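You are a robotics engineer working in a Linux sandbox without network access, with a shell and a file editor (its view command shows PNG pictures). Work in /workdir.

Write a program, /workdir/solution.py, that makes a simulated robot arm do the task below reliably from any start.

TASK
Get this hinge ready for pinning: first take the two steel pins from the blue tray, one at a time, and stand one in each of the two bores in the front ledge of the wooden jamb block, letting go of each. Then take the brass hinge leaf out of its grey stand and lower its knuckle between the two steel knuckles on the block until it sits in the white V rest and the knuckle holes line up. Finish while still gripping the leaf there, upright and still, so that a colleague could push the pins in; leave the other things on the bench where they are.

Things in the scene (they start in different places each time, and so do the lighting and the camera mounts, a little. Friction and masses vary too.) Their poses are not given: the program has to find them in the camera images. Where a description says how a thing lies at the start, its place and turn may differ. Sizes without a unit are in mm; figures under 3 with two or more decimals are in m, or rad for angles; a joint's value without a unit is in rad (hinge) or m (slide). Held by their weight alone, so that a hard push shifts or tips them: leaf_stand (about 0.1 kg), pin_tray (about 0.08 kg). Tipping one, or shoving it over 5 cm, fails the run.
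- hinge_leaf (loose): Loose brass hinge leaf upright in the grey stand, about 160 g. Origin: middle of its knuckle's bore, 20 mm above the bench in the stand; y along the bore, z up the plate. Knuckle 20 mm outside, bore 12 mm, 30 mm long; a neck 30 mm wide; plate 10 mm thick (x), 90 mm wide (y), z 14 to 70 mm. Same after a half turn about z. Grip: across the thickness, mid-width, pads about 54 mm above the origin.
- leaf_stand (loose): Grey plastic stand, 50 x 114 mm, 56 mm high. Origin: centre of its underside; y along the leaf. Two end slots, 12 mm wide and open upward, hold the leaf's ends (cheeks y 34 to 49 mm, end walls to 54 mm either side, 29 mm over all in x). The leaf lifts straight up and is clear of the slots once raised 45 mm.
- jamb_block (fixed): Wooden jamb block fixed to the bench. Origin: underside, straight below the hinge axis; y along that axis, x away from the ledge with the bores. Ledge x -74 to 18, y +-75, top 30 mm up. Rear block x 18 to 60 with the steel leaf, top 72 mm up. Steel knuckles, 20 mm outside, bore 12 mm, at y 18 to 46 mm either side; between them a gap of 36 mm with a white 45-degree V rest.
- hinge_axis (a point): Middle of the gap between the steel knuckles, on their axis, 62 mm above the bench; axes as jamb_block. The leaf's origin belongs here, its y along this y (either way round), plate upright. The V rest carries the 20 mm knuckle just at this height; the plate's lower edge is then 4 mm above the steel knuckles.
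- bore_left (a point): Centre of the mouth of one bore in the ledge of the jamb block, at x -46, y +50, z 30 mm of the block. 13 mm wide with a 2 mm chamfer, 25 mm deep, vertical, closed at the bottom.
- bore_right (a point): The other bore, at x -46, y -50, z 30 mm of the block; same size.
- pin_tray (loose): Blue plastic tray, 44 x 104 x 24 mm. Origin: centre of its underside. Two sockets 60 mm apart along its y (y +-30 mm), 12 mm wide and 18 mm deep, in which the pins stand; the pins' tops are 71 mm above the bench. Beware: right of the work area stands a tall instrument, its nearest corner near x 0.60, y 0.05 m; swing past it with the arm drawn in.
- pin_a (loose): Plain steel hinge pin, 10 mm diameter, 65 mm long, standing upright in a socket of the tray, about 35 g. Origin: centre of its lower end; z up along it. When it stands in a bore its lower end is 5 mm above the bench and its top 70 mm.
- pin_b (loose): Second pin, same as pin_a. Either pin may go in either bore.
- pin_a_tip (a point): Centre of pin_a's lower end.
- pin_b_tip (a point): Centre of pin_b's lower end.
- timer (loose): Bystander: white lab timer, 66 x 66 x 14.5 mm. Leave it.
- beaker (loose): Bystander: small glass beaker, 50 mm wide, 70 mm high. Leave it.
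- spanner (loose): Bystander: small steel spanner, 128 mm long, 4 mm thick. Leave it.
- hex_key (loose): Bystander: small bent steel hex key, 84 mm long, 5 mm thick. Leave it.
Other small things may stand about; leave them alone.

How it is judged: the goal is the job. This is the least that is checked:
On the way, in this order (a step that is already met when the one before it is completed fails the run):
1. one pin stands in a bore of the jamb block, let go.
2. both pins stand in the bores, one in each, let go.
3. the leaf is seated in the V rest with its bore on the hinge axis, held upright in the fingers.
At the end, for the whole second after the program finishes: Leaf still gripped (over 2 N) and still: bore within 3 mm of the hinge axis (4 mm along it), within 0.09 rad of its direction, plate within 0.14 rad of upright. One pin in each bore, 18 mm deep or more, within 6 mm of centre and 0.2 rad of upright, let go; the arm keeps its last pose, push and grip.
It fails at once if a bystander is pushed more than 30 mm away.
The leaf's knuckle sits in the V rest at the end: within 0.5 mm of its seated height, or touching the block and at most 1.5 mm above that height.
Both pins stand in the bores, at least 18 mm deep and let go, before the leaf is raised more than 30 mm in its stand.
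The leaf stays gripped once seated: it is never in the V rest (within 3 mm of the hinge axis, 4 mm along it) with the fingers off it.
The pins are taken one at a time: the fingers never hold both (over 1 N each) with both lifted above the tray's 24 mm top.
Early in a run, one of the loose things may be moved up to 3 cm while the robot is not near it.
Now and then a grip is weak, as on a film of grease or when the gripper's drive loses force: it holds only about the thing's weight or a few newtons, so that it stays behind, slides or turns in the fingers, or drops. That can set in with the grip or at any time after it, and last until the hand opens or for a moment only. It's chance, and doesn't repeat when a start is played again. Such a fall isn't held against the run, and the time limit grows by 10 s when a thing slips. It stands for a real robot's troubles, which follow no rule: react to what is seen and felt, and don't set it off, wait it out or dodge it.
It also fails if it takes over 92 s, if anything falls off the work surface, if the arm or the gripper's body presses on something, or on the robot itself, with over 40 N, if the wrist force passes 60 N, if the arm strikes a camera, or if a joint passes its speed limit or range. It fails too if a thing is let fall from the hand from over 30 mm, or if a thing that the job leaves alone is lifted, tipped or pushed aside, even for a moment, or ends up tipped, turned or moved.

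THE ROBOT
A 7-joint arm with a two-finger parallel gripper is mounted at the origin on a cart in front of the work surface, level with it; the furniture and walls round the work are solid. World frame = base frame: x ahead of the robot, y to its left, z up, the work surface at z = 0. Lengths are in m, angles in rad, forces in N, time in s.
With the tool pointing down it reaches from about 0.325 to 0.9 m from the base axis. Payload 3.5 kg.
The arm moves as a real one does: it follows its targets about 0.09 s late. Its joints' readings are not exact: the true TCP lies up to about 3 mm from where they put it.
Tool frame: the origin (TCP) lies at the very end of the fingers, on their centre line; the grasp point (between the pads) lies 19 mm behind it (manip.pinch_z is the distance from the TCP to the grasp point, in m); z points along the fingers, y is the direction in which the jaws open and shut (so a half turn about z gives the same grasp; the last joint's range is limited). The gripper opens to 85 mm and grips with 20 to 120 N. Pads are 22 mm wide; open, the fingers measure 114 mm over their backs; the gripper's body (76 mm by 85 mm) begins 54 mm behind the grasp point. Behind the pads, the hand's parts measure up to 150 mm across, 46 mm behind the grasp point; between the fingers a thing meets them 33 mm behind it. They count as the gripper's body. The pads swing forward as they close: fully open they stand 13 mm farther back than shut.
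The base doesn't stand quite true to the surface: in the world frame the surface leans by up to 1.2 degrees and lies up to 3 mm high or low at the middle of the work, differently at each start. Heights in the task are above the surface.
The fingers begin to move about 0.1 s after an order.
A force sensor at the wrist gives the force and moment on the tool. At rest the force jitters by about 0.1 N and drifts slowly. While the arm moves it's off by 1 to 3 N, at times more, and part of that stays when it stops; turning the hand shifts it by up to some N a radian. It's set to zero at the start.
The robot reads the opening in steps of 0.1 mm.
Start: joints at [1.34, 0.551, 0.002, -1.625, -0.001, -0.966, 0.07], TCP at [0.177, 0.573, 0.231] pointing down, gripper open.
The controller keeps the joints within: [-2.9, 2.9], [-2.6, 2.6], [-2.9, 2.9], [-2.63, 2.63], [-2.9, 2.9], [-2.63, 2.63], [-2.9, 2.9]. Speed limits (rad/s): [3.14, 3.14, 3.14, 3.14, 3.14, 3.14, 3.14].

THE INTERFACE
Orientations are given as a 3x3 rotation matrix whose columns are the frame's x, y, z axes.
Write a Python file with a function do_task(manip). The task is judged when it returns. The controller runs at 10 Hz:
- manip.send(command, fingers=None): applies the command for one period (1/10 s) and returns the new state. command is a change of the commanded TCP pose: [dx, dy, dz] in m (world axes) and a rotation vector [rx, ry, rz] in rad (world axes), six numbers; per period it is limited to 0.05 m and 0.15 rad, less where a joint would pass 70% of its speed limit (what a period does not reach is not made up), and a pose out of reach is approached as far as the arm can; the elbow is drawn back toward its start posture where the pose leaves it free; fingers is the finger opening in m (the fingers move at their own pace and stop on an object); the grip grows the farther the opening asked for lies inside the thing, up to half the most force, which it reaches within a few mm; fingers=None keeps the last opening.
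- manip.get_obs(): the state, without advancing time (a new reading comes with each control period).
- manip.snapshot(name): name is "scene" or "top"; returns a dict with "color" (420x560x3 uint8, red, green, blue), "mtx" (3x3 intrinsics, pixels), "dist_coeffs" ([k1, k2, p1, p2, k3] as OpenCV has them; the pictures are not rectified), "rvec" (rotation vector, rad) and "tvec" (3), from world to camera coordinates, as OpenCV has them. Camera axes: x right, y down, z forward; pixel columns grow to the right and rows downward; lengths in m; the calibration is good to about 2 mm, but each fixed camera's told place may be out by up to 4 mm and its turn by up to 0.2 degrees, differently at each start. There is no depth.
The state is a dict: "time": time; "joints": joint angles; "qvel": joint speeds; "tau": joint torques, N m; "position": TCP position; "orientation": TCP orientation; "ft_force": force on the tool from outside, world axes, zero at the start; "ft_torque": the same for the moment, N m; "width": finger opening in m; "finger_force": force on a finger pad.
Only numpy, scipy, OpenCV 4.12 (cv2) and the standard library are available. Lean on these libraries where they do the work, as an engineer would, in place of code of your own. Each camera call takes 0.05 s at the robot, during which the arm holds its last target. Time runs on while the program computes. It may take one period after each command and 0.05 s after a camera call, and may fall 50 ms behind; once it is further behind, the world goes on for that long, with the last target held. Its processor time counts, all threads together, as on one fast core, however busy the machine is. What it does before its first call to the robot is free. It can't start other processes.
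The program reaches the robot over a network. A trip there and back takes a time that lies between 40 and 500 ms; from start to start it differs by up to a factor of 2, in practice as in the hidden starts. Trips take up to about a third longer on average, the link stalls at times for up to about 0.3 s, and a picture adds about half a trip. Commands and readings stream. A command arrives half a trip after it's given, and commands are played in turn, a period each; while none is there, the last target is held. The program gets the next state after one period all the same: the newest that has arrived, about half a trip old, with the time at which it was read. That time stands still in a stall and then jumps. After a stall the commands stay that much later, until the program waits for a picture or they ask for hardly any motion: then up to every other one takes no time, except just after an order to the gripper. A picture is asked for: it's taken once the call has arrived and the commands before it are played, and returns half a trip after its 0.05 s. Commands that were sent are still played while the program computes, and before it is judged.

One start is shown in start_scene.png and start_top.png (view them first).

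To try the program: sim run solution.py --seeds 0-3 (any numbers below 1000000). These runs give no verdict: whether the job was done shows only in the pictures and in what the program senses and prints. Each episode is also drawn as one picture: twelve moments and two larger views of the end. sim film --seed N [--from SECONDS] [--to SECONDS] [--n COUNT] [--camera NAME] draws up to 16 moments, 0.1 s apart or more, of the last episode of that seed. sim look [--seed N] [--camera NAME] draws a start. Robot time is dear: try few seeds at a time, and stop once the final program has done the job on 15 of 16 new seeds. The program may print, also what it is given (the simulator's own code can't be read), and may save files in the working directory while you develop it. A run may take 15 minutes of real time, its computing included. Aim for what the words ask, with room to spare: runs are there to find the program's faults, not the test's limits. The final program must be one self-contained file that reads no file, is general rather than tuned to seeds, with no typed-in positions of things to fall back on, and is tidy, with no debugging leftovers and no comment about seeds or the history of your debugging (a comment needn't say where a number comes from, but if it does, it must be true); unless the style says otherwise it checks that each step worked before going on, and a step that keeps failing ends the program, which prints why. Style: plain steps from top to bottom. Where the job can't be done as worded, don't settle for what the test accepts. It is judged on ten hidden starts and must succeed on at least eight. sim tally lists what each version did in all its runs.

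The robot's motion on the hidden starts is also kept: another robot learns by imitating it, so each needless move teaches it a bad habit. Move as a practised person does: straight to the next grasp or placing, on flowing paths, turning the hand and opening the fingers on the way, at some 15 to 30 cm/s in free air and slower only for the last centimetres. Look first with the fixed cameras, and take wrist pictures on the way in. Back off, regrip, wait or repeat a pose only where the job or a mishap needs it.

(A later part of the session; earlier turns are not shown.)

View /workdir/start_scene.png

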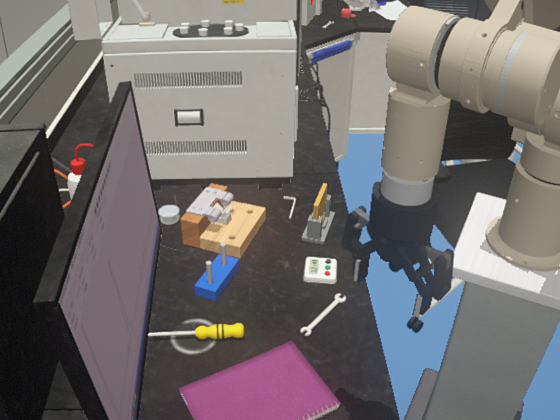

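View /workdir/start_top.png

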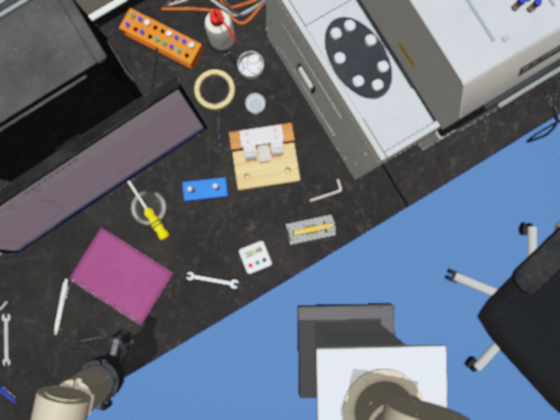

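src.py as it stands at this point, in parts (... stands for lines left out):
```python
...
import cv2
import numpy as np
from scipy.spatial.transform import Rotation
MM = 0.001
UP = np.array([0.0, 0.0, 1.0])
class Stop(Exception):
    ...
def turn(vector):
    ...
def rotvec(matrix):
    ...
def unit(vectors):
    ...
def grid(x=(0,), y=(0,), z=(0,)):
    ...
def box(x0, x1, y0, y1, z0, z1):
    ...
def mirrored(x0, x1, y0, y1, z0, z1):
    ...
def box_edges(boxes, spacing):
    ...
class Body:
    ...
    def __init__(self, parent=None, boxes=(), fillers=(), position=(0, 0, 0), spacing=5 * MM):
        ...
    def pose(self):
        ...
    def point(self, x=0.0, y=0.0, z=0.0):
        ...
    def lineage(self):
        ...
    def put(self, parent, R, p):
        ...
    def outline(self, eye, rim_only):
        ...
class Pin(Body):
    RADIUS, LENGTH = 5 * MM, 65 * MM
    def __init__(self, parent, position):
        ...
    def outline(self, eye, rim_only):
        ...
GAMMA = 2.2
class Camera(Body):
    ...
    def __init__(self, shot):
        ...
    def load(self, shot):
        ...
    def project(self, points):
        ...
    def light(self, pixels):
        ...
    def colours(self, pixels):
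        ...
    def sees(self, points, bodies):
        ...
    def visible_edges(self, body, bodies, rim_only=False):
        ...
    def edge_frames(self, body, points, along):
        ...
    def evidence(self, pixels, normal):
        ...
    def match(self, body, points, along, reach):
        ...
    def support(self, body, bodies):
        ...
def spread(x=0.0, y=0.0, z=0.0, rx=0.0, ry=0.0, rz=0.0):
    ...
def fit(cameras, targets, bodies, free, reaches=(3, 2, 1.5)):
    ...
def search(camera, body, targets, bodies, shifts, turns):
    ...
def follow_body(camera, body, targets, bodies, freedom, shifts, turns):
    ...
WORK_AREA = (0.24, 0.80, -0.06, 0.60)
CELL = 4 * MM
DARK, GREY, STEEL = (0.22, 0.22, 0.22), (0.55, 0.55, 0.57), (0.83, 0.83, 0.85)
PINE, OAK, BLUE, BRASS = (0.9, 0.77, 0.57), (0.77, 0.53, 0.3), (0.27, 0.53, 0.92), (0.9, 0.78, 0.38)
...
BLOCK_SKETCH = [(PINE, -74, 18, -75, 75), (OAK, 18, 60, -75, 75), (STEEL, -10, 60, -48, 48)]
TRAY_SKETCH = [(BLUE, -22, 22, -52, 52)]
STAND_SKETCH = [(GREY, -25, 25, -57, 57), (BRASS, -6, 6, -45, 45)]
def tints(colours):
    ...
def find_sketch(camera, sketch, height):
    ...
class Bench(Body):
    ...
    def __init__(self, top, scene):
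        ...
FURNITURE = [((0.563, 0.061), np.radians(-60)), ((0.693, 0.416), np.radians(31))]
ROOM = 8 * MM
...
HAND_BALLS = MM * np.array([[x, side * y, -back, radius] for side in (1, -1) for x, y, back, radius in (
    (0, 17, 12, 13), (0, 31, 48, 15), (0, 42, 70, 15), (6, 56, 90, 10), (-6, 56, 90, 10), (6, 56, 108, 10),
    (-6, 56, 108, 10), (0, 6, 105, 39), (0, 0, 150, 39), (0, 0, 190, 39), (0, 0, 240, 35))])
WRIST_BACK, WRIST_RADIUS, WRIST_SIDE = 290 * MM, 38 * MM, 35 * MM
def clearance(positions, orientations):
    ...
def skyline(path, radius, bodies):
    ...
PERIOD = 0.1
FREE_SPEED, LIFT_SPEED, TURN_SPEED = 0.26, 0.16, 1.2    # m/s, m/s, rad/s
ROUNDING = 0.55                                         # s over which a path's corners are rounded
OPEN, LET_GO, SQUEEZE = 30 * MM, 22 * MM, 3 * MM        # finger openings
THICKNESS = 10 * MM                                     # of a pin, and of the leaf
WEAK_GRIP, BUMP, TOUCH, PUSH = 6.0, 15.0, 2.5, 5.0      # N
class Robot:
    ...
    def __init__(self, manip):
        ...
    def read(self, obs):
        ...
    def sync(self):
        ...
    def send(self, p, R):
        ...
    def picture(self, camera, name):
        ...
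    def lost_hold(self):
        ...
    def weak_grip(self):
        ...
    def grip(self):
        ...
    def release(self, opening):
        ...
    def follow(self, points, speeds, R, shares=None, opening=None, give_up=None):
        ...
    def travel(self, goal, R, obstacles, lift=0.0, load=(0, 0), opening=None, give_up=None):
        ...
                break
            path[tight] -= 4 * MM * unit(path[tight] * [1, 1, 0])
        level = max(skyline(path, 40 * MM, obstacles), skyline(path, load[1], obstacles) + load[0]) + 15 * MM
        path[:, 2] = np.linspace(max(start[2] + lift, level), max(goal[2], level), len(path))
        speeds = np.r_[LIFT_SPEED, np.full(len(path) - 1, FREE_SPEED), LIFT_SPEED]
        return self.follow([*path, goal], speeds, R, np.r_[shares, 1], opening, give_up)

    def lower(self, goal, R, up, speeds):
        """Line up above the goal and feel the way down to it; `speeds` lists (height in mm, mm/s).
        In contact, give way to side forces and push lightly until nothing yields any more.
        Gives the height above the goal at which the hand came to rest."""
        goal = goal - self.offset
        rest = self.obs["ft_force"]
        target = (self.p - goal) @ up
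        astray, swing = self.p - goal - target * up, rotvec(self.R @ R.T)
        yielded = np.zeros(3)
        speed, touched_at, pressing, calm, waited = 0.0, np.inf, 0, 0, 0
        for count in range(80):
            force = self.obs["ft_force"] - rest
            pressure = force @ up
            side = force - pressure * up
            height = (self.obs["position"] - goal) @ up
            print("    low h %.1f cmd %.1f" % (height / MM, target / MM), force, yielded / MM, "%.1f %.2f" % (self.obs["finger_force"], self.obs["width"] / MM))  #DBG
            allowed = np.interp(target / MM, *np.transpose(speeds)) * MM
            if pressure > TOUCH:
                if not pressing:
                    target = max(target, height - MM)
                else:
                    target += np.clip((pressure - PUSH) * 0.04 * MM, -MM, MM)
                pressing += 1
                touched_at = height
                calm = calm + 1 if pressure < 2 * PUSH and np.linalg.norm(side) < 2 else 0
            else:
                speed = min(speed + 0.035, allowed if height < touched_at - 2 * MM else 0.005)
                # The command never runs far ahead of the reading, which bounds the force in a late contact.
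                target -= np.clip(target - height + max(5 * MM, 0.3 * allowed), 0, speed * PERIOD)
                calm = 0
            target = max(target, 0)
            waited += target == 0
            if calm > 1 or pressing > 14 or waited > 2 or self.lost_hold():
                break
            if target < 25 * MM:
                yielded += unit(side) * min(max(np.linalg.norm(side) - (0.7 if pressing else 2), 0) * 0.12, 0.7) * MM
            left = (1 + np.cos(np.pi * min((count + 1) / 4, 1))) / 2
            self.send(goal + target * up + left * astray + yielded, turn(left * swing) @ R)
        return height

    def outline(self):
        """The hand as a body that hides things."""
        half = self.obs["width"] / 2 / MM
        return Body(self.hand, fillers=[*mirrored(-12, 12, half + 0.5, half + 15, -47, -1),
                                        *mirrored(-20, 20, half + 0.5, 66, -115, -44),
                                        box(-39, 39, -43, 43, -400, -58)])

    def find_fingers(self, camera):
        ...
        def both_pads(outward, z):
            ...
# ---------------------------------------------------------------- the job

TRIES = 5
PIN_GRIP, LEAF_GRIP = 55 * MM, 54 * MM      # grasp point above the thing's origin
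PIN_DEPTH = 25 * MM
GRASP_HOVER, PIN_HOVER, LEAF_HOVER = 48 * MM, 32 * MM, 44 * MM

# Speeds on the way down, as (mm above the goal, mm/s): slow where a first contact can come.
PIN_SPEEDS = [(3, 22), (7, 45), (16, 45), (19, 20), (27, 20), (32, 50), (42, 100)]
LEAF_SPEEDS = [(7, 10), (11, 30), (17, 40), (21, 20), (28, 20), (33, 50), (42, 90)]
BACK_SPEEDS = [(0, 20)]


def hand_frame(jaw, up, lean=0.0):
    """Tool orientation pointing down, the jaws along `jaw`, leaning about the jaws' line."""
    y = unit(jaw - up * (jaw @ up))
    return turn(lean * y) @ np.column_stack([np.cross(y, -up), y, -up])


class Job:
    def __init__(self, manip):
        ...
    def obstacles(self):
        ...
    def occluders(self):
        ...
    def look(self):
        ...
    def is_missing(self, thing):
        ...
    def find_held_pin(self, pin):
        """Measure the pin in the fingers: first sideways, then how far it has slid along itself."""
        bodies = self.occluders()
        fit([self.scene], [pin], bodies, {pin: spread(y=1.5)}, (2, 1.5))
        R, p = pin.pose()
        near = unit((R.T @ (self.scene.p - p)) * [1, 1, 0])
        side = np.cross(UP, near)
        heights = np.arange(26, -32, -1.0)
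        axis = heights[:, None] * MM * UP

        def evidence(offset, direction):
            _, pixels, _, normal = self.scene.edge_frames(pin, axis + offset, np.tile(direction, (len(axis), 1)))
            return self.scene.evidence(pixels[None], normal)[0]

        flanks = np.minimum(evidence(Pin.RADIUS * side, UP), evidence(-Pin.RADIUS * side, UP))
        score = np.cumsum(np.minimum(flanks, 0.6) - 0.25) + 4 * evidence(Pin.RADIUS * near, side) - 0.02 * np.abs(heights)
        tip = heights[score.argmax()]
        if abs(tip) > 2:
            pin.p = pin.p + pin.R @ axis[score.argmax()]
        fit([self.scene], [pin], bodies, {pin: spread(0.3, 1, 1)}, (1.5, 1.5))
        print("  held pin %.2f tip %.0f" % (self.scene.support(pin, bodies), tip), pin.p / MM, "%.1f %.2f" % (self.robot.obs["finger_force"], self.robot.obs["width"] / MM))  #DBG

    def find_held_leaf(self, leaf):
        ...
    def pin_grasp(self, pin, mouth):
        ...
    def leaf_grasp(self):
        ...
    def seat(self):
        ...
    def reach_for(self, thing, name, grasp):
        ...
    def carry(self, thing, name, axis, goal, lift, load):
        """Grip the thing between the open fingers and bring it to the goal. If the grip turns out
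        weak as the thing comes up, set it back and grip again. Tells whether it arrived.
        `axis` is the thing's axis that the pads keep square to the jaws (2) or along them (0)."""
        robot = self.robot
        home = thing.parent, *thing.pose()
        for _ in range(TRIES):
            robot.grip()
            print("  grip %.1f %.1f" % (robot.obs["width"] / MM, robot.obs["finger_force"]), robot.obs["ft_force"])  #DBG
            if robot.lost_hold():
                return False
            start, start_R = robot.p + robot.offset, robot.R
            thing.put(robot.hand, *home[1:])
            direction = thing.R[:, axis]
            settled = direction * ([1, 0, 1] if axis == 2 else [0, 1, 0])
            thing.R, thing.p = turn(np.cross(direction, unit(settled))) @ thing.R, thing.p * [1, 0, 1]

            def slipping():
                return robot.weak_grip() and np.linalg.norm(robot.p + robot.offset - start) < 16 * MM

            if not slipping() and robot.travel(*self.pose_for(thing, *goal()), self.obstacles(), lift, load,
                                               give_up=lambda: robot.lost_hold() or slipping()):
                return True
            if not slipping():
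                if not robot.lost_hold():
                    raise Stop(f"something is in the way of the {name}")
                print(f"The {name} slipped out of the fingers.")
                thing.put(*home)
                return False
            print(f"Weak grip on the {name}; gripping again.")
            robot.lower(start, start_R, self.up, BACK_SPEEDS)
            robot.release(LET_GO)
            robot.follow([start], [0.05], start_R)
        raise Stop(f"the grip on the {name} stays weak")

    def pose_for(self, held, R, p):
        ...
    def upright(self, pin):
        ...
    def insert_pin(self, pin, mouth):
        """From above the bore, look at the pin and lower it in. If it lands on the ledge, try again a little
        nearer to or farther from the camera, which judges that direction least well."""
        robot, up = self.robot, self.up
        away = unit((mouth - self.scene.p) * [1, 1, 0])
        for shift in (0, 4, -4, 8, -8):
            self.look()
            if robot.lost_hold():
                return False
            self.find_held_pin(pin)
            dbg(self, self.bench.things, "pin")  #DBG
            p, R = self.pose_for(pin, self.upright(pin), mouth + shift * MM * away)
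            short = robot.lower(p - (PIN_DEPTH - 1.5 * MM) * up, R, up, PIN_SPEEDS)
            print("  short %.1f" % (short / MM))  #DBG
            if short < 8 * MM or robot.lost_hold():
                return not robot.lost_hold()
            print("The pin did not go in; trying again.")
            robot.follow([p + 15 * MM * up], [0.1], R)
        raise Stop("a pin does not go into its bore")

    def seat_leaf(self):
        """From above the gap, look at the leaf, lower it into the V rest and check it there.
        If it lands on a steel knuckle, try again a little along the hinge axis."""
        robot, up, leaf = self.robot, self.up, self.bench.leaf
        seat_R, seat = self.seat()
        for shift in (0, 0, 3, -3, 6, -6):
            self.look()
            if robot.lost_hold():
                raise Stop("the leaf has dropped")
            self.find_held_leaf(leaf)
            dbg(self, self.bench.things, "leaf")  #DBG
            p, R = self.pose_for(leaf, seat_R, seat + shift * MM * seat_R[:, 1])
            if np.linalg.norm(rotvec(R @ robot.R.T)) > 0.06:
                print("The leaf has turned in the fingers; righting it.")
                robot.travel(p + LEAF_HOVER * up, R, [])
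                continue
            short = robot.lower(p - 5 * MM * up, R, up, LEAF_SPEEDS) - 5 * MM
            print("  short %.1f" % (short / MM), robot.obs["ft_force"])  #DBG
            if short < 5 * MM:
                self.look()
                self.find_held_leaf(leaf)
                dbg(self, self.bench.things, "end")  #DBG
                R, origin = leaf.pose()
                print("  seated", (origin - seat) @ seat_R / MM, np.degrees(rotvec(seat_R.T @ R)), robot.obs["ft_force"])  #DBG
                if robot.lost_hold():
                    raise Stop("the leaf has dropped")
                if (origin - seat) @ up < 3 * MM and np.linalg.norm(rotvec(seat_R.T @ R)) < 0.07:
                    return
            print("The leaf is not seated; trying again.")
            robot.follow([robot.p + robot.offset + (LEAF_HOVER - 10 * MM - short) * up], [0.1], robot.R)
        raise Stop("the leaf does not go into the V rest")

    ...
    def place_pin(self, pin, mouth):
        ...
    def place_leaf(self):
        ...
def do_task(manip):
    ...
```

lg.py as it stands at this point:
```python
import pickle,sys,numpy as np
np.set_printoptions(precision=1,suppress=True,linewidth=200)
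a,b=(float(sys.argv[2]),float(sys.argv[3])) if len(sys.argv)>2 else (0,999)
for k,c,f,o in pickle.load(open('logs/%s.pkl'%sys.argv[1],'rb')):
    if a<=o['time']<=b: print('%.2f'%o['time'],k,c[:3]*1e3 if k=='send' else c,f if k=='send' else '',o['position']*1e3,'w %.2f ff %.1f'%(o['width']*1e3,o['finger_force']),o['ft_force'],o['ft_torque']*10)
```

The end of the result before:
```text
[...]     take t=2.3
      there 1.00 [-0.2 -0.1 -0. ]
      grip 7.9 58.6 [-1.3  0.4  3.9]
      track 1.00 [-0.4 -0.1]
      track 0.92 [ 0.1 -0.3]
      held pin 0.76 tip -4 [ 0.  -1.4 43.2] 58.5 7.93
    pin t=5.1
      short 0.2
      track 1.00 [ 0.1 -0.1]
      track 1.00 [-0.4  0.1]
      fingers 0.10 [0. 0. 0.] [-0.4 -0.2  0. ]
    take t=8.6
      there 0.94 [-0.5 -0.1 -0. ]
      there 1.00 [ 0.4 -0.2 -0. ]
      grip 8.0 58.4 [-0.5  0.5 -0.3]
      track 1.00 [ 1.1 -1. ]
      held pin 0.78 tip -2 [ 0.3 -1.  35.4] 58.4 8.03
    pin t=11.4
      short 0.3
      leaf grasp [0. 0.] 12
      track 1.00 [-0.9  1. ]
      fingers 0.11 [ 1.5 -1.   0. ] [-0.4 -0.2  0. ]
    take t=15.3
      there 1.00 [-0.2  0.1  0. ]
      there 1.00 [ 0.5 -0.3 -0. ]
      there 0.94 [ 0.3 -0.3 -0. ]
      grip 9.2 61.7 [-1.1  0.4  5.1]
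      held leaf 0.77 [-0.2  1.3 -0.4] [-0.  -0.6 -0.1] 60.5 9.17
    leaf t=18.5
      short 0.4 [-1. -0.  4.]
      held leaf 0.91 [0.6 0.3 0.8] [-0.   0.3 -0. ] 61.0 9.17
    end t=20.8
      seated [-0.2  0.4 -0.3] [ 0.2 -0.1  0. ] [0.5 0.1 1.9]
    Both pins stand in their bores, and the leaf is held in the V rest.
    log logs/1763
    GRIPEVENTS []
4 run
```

```bash
cd /workdir; awk '/^seed 6/,/^seed 7/' last.txt | grep -E "low h|short" | sed -n '18,100p'; python3 -c "
import cv2,numpy as np
r=lambda n:cv2.imread('logs/%d.png'%n)
cv2.imwrite('z.png',np.vstack([r(1760),r(1763)]))"
```

View /workdir/z.png

```text
        low h 0.4 cmd 0.0 [ 0.2 -0.2  0.6] [0. 0. 0.] 58.5 8.03
      short 0.4
        low h 50.0 cmd 50.1 [0. 0. 0.] [0. 0. 0.] 58.4 8.03
        low h 50.2 cmd 46.6 [-0.1 -0.3  0. ] [0. 0. 0.] 58.4 8.03
        low h 49.5 cmd 39.6 [0.1 0.3 1.1] [0. 0. 0.] 58.4 8.03
        low h 44.7 cmd 30.8 [-0.1 -0.1 -0. ] [0. 0. 0.] 58.4 8.03
        low h 35.8 cmd 30.8 [-0.1  0.1 -0.6] [0. 0. 0.] 58.4 8.03
        low h 28.7 cmd 26.5 [-0.9  0.  -0.6] [0. 0. 0.] 58.4 8.03
        low h 28.9 cmd 24.5 [0.3 0.6 1.5] [0. 0. 0.] 58.4 8.03
        low h 25.8 cmd 22.9 [-0.4  0.9 -0. ] [0. 0. 0.] 58.4 8.03
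        low h 23.7 cmd 20.9 [-0.6  0.4  0.3] [0. 0. 0.] 58.4 8.03
        low h 22.1 cmd 18.9 [-0.2  0.4  0.7] [0. 0. 0.] 58.4 8.03
        low h 20.7 cmd 16.7 [0.2 0.5 0.5] [0. 0. 0.] 58.4 8.03
        low h 20.7 cmd 12.9 [0.2 0.5 0.5] [0. 0. 0.] 58.4 8.03
        low h 20.7 cmd 8.4 [0.2 0.5 0.5] [0. 0. 0.] 58.4 8.03
        low h 16.5 cmd 7.2 [-0.1  0.2  0.4] [0. 0. 0.] 58.4 8.03
        low h 15.1 cmd 3.0 [-0.2  0.4  1. ] [0. 0. 0.] 58.4 8.03
        low h 9.7 cmd 3.0 [0.6 1.  0. ] [0. 0. 0.] 58.4 8.03
        low h 6.5 cmd 3.0 [ 0.1  0.1 -0.2] [0. 0. 0.] 58.4 8.03
        low h 4.5 cmd 0.8 [0.2 0.5 0.3] [0. 0. 0.] 58.4 8.03
        low h 2.2 cmd 0.0 [-0.1  0.5 -0.3] [0. 0. 0.] 58.4 8.03
        low h 2.6 cmd 0.0 [0.4 0.3 0.4] [0. 0. 0.] 58.4 8.03
      short 2.6
        low h 48.9 cmd 48.2 [0. 0. 0.] [0. 0. 0.] 60.7 9.27
        low h 48.1 cmd 44.7 [-1.   1.2  0.1] [0. 0. 0.] 60.7 9.27
        low h 47.4 cmd 37.7 [-0.7  1.   1. ] [0. 0. 0.] 60.7 9.27
        low h 43.0 cmd 30.6 [-0.6  1.3  0.9] [0. 0. 0.] 60.7 9.27
        low h 35.0 cmd 30.6 [-1.1  0.1 -0.8] [0. 0. 0.] 60.7 9.27
        low h 28.8 cmd 27.1 [-1.   0.6 -1.4] [0. 0. 0.] 60.7 9.27
        low h 29.3 cmd 25.1 [0.1 1.5 0.2] [0. 0. 0.] 60.7 9.27
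        low h 26.7 cmd 23.3 [-0.7  1.4 -0.4] [0. 0. 0.] 60.7 9.27
        low h 24.1 cmd 21.3 [-0.2  1.1  0.3] [0. 0. 0.] 60.7 9.27
        low h 22.5 cmd 19.3 [-0.7  1.1  0.2] [0. 0. 0.] 60.7 9.27
        low h 20.3 cmd 16.4 [-0.5  1.2  0.3] [0. 0. 0.] 60.7 9.27
        low h 18.0 cmd 12.5 [-1.   1.   0.8] [0. 0. 0.] 60.7 9.27
        low h 14.7 cmd 9.2 [-0.4  1.4  0.6] [0. 0. 0.] 60.7 9.27
        low h 10.6 cmd 8.3 [-0.4  1.9  0.4] [0. 0. 0.] 60.7 9.27
        low h 8.0 cmd 6.7 [-0.8  1.  -0.6] [0. 0. 0.] 60.7 9.27
        low h 7.6 cmd 5.7 [-0.6  1.1  0.3] [0. 0. 0.] 60.7 9.27
        low h 6.4 cmd 4.7 [-1.1  1.3  0.1] [0. 0. 0.] 60.7 9.27
        low h 5.4 cmd 3.7 [-3.1  1.3  2.9] [0. 0. 0.] 61.1 9.27
        low h 4.7 cmd 4.4 [-4.9  1.   6.7] [-0.3  0.1  0. ] 61.7 9.27
        low h 4.2 cmd 4.5 [-5.7  1.3  7.4] [-0.8  0.2  0. ] 61.8 9.27
        low h 4.1 cmd 4.6 [-5.1  1.4  6.3] [-1.4  0.4  0. ] 61.7 9.27
        low h 4.0 cmd 4.7 [-4.1  1.1  4.8] [-2.   0.5  0. ] 61.6 9.27
        low h 4.0 cmd 4.6 [-2.8  1.4  2.2] [-2.4  0.6  0. ] 61.2 9.27
        low h 4.0 cmd 4.1 [-2.   1.1  0.5] [-2.7  0.8  0. ] 60.9 9.27
        low h 4.2 cmd 3.6 [-1.4  0.9  0.4] [-2.8  0.9  0. ] 60.9 9.27
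        low h 3.9 cmd 3.1 [-1.3  0.9  0.5] [-2.9  0.9  0. ] 60.9 9.27
        low h 3.8 cmd 2.6 [-0.9  0.4  2.1] [-3.  1.  0.] 61.1 9.27
        low h 3.7 cmd 2.1 [-1.   0.1  4.4] [-3.  1.  0.] 61.3 9.27
        low h 3.7 cmd 2.1 [-1.3 -0.6  7. ] [-3.1  1.   0. ] 61.6 9.27
      short -1.3 [-1.2 -1.4  5.6]
```

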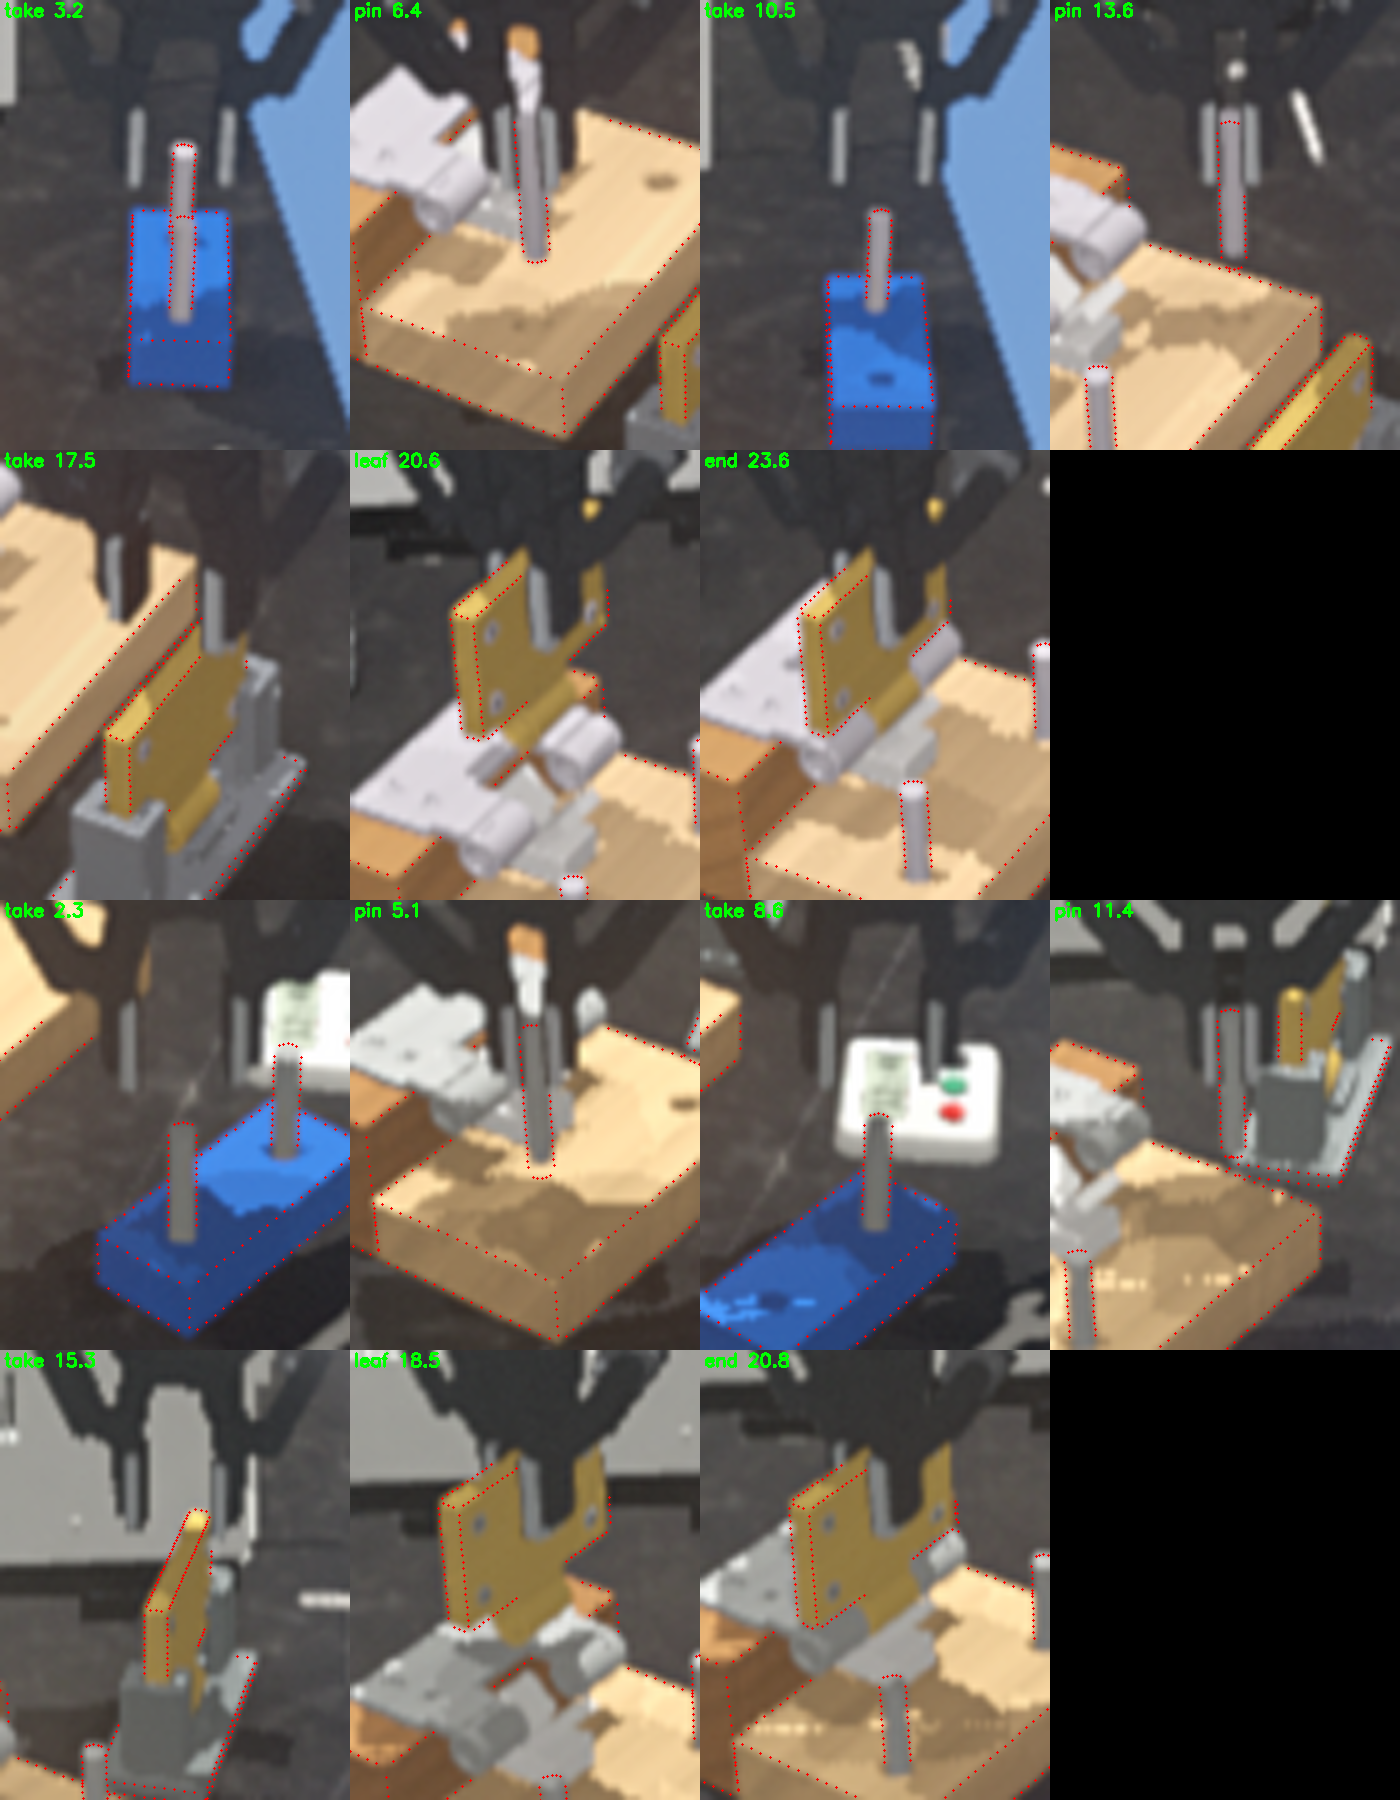

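```bash
cd /workdir; python3 - <<'E'
s=open('src.py').read()
i=s.index("        def evidence(offset, direction):");j=s.index('        print("  held pin')
s=s[:i]+'''        _, pixels, _, normal = self.scene.edge_frames(pin, axis, np.tile(UP, (len(axis), 1)))
        flank = self.scene.project(p + R @ side * Pin.RADIUS) - self.scene.project(p)
        flanks = self.scene.evidence(np.stack([pixels + flank, pixels - flank]), normal).min(0)
        colour = self.scene.colours(pixels[None] + near_shift)[0]
        unlike = np.linalg.norm(colour - np.median(colour[:10], axis=0), axis=1)
        score = np.cumsum(np.minimum(flanks, 0.5) - 0.12 - np.minimum(3 * unlike, 0.6))
        tip = axis[score.argmax()]
        if abs(tip[2]) > 3 * MM:
            pin.p = pin.p + pin.R @ tip
        fit([self.scene], [pin], bodies, {pin: spread(0.3, 1, 1)}, (1.5, 1.5))
        tip = tip[2] / MM  #DBG
'''+s[j:]
s=s.replace("pixels[None] + near_shift","pixels[None]").replace("axis = heights[:, None] * MM * UP\n\n","axis = heights[:, None] * MM * UP\n")
s=s.replace("self.scene.edge_frames(pin, axis, np.tile","self.scene.edge_frames(pin, axis + Pin.RADIUS * near, np.tile")
i=s.index("    def lower(");j=s.index("    def outline(self):")
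s=s[:i]+'''    def lower(self, goal, R, up, zones):
        """Line up above the goal and feel the way down to it, slowly through the `zones` in which a contact
        can come. In contact, give way to side forces and push lightly until nothing yields any more.
        Gives the height above the goal at which the hand came to rest."""
        goal = goal - self.offset
        rest = self.obs["ft_force"]
        tops, bottoms, slow = np.transpose(zones) * MM
        target = (self.p - goal) @ up
        astray, swing = self.p - goal - target * up, rotvec(self.R @ R.T)
        yielded = np.zeros(3)
        speed, touched_at, pressing, calm = 0.0, np.inf, 0, 0
        for count in range(80):
            force = self.obs["ft_force"] - rest
            pressure = force @ up
            side = force - pressure * up
            height = (self.obs["position"] - goal) @ up
            print("    low h %.1f cmd %.1f" % (height / MM, target / MM), force, yielded / MM, "%.1f %.2f" % (self.obs["finger_force"], self.obs["width"] / MM))  #DBG
            if pressure > TOUCH:
                if pressing:
                    target += np.clip((pressure - PUSH) * 0.04 * MM, -MM, MM)
                else:
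                    target = max(target, height - MM)
                speed, touched_at, pressing = 0.0, height, pressing + 1
                calm = calm + 1 if pressure < 2 * PUSH and np.linalg.norm(side) < 2.5 else 0
            else:
                allowed = (slow + 4 * np.maximum(target - tops, 0))[target > bottoms].min()
                speed = min(speed + 0.03, allowed if height < touched_at - 2 * MM else 0.005)
                # The command stays close to where a contact could be, in case the readings come late.
                floor = np.minimum(height, tops)[height > bottoms].max() - 6 * MM
                target -= np.clip(target - floor, 0, speed * PERIOD)
                calm = 0
            target = max(target, 0)
            if calm > 1 or pressing > 14 or height < 1.5 * MM or self.lost_hold():
                break
            if target < tops.max():
                excess = np.linalg.norm(side) - (1 if pressing else 2)
                yielded += unit(side) * np.clip(0.14 * excess, 0, 0.7) * MM
            left = (1 + np.cos(np.pi * min((count + 1) / 4, 1))) / 2
            self.send(goal + target * up + left * astray + yielded, turn(left * swing) @ R)
        return height

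'''+s[j:]
i=s.index("# Speeds on the way down");j=s.index("def hand_frame")
s=s[:i]+'''# Where a contact can come on the way down: from and to (mm above the goal), and the speed there (mm/s).
PIN_ZONES = [(26, 20, 20), (1, -99, 20)]        # the mouth of the bore, its bottom
LEAF_ZONES = [(27, 22, 20), (7, -99, 10)]       # the steel knuckles, the V rest
HOLDER_ZONES = [(16, -99, 20)]


'''+s[j:]
s=s.replace("PIN_SPEEDS","PIN_ZONES").replace("LEAF_SPEEDS","LEAF_ZONES").replace("BACK_SPEEDS","HOLDER_ZONES")
open('src.py','w').write(s)
E
cat > replay.py <<'E'
import pickle,sys,io,contextlib,re
src=open('src.py').read()
def run(n,patch=None):
    G={'dbg':lambda *a:None};exec(src,G);G['np'].set_printoptions(precision=1,suppress=True)
    log=pickle.load(open('logs/%s.pkl'%n,'rb'))
    class M:
        pinch_z=.0187;i=-1
        def get_obs(s): return log[s.i][3]
        def snapshot(s,name):
            s.i+=1
            while log[s.i][0]!='shot': s.i+=1
            return log[s.i][2]
        def send(s,c,f=None):
            if s.i+1<len(log) and log[s.i+1][0]=='send': s.i+=1
            return log[s.i][3]
    if patch: patch(G)
    b=io.StringIO()
    with contextlib.redirect_stdout(b):
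        try: G['do_task'](M())
        except IndexError: pass
    return b.getvalue()
if __name__=='__main__':
  for n in sys.argv[2:]:
    print(n,*[l for l in run(n).split('\n') if re.search(sys.argv[1],l)],sep='\n')
E
python3 replay.py "held pin" 1758 1761 1760 1763 1479 1480 1567 1565 1569 1598 1606
```

```text
1758
  held pin 0.88 tip 3 [ 0.5 -0.4 38.2] 58.4 7.93
  held pin 0.98 tip 2 [ 0.  -0.1 35.9] 18.0 9.27
1761
  held pin 0.87 tip 1 [ 0.5  0.1 37.1] 58.4 7.93
  held pin 0.95 tip 2 [ 0.  -1.  35.6] 58.4 8.03
1760
  held pin 0.77 tip 3 [ 0.9 -0.6 35.6] 58.5 8.03
  held pin 0.91 tip 3 [ 0.  -0.4 35.5] 58.4 8.03
  held pin 0.38 tip 22 [-0.1 -1.7 13.5] 0.0 29.97
  held pin nan tip 12 [-0.1 -4.9  1.5] 60.7 9.27
  held pin nan tip 2 [-0.1 -4.9  1.5] 62.2 9.27
1763
  held pin 0.78 tip 4 [ 0.  -1.2 35.2] 58.5 7.93
  held pin 0.42 tip 26 [ 0.1 -0.4  9.5] 0.0 29.97
  held pin 0.90 tip -24 [ 0.  -0.9 33.7] 58.4 8.03
  held pin 0.09 tip 15 [ 0.1 -0.6 18.7] 0.0 29.97
  held pin nan tip 19 [ 0.1 -2.8 -0.3] 60.5 9.17
1479
  held pin 0.97 tip 2 [-1.1 -0.1 38.1] 59.0 7.93
  held pin 0.85 tip 3 [-0.9 -1.2 34.4] 58.4 8.14
1480
1567
  held pin 0.63 tip -1 [-0.5  0.  37. ] 59.1 7.93
  held pin 0.86 tip 3 [-1.5  0.1 33.9] 58.4 8.03
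1565
  held pin 1.00 tip 2 [-2.   0.4 37.2] 58.8 7.93
  held pin 0.95 tip 3 [-0.8 -2.  34. ] 58.4 8.14
1569
  held pin 0.84 tip 4 [ 4.3 -0.6 32.5] 58.5 8.03
  held pin 0.94 tip 4 [-0.6  0.4 31.8] 58.5 8.03
  held pin 0.22 tip 20 [-0.6 -2.1 12. ] 0.0 29.97
  held pin nan tip 10 [-0.6 -4.1  2. ] 38.0 9.58
  held pin nan tip 0 [-0.6 -4.1  2. ] 37.2 9.58
1598
  held pin 0.79 tip 4 [ 0.2 -0.6 33.4] 58.5 8.03
  held pin 0.82 tip 4 [-0.3 -0.8 31.8] 58.4 8.14
  held pin 0.09 tip 26 [-0.4 -2.8  5.8] 0.0 29.97
  held pin nan tip 6 [-0.4 -2.6 -0.2] 60.8 8.96
  held pin nan tip 0 [-0.4 -2.6 -0.2] 61.8 8.96
1606
  held pin 0.87 tip 3 [-1.5 -0.1 37.1] 58.5 7.93
```

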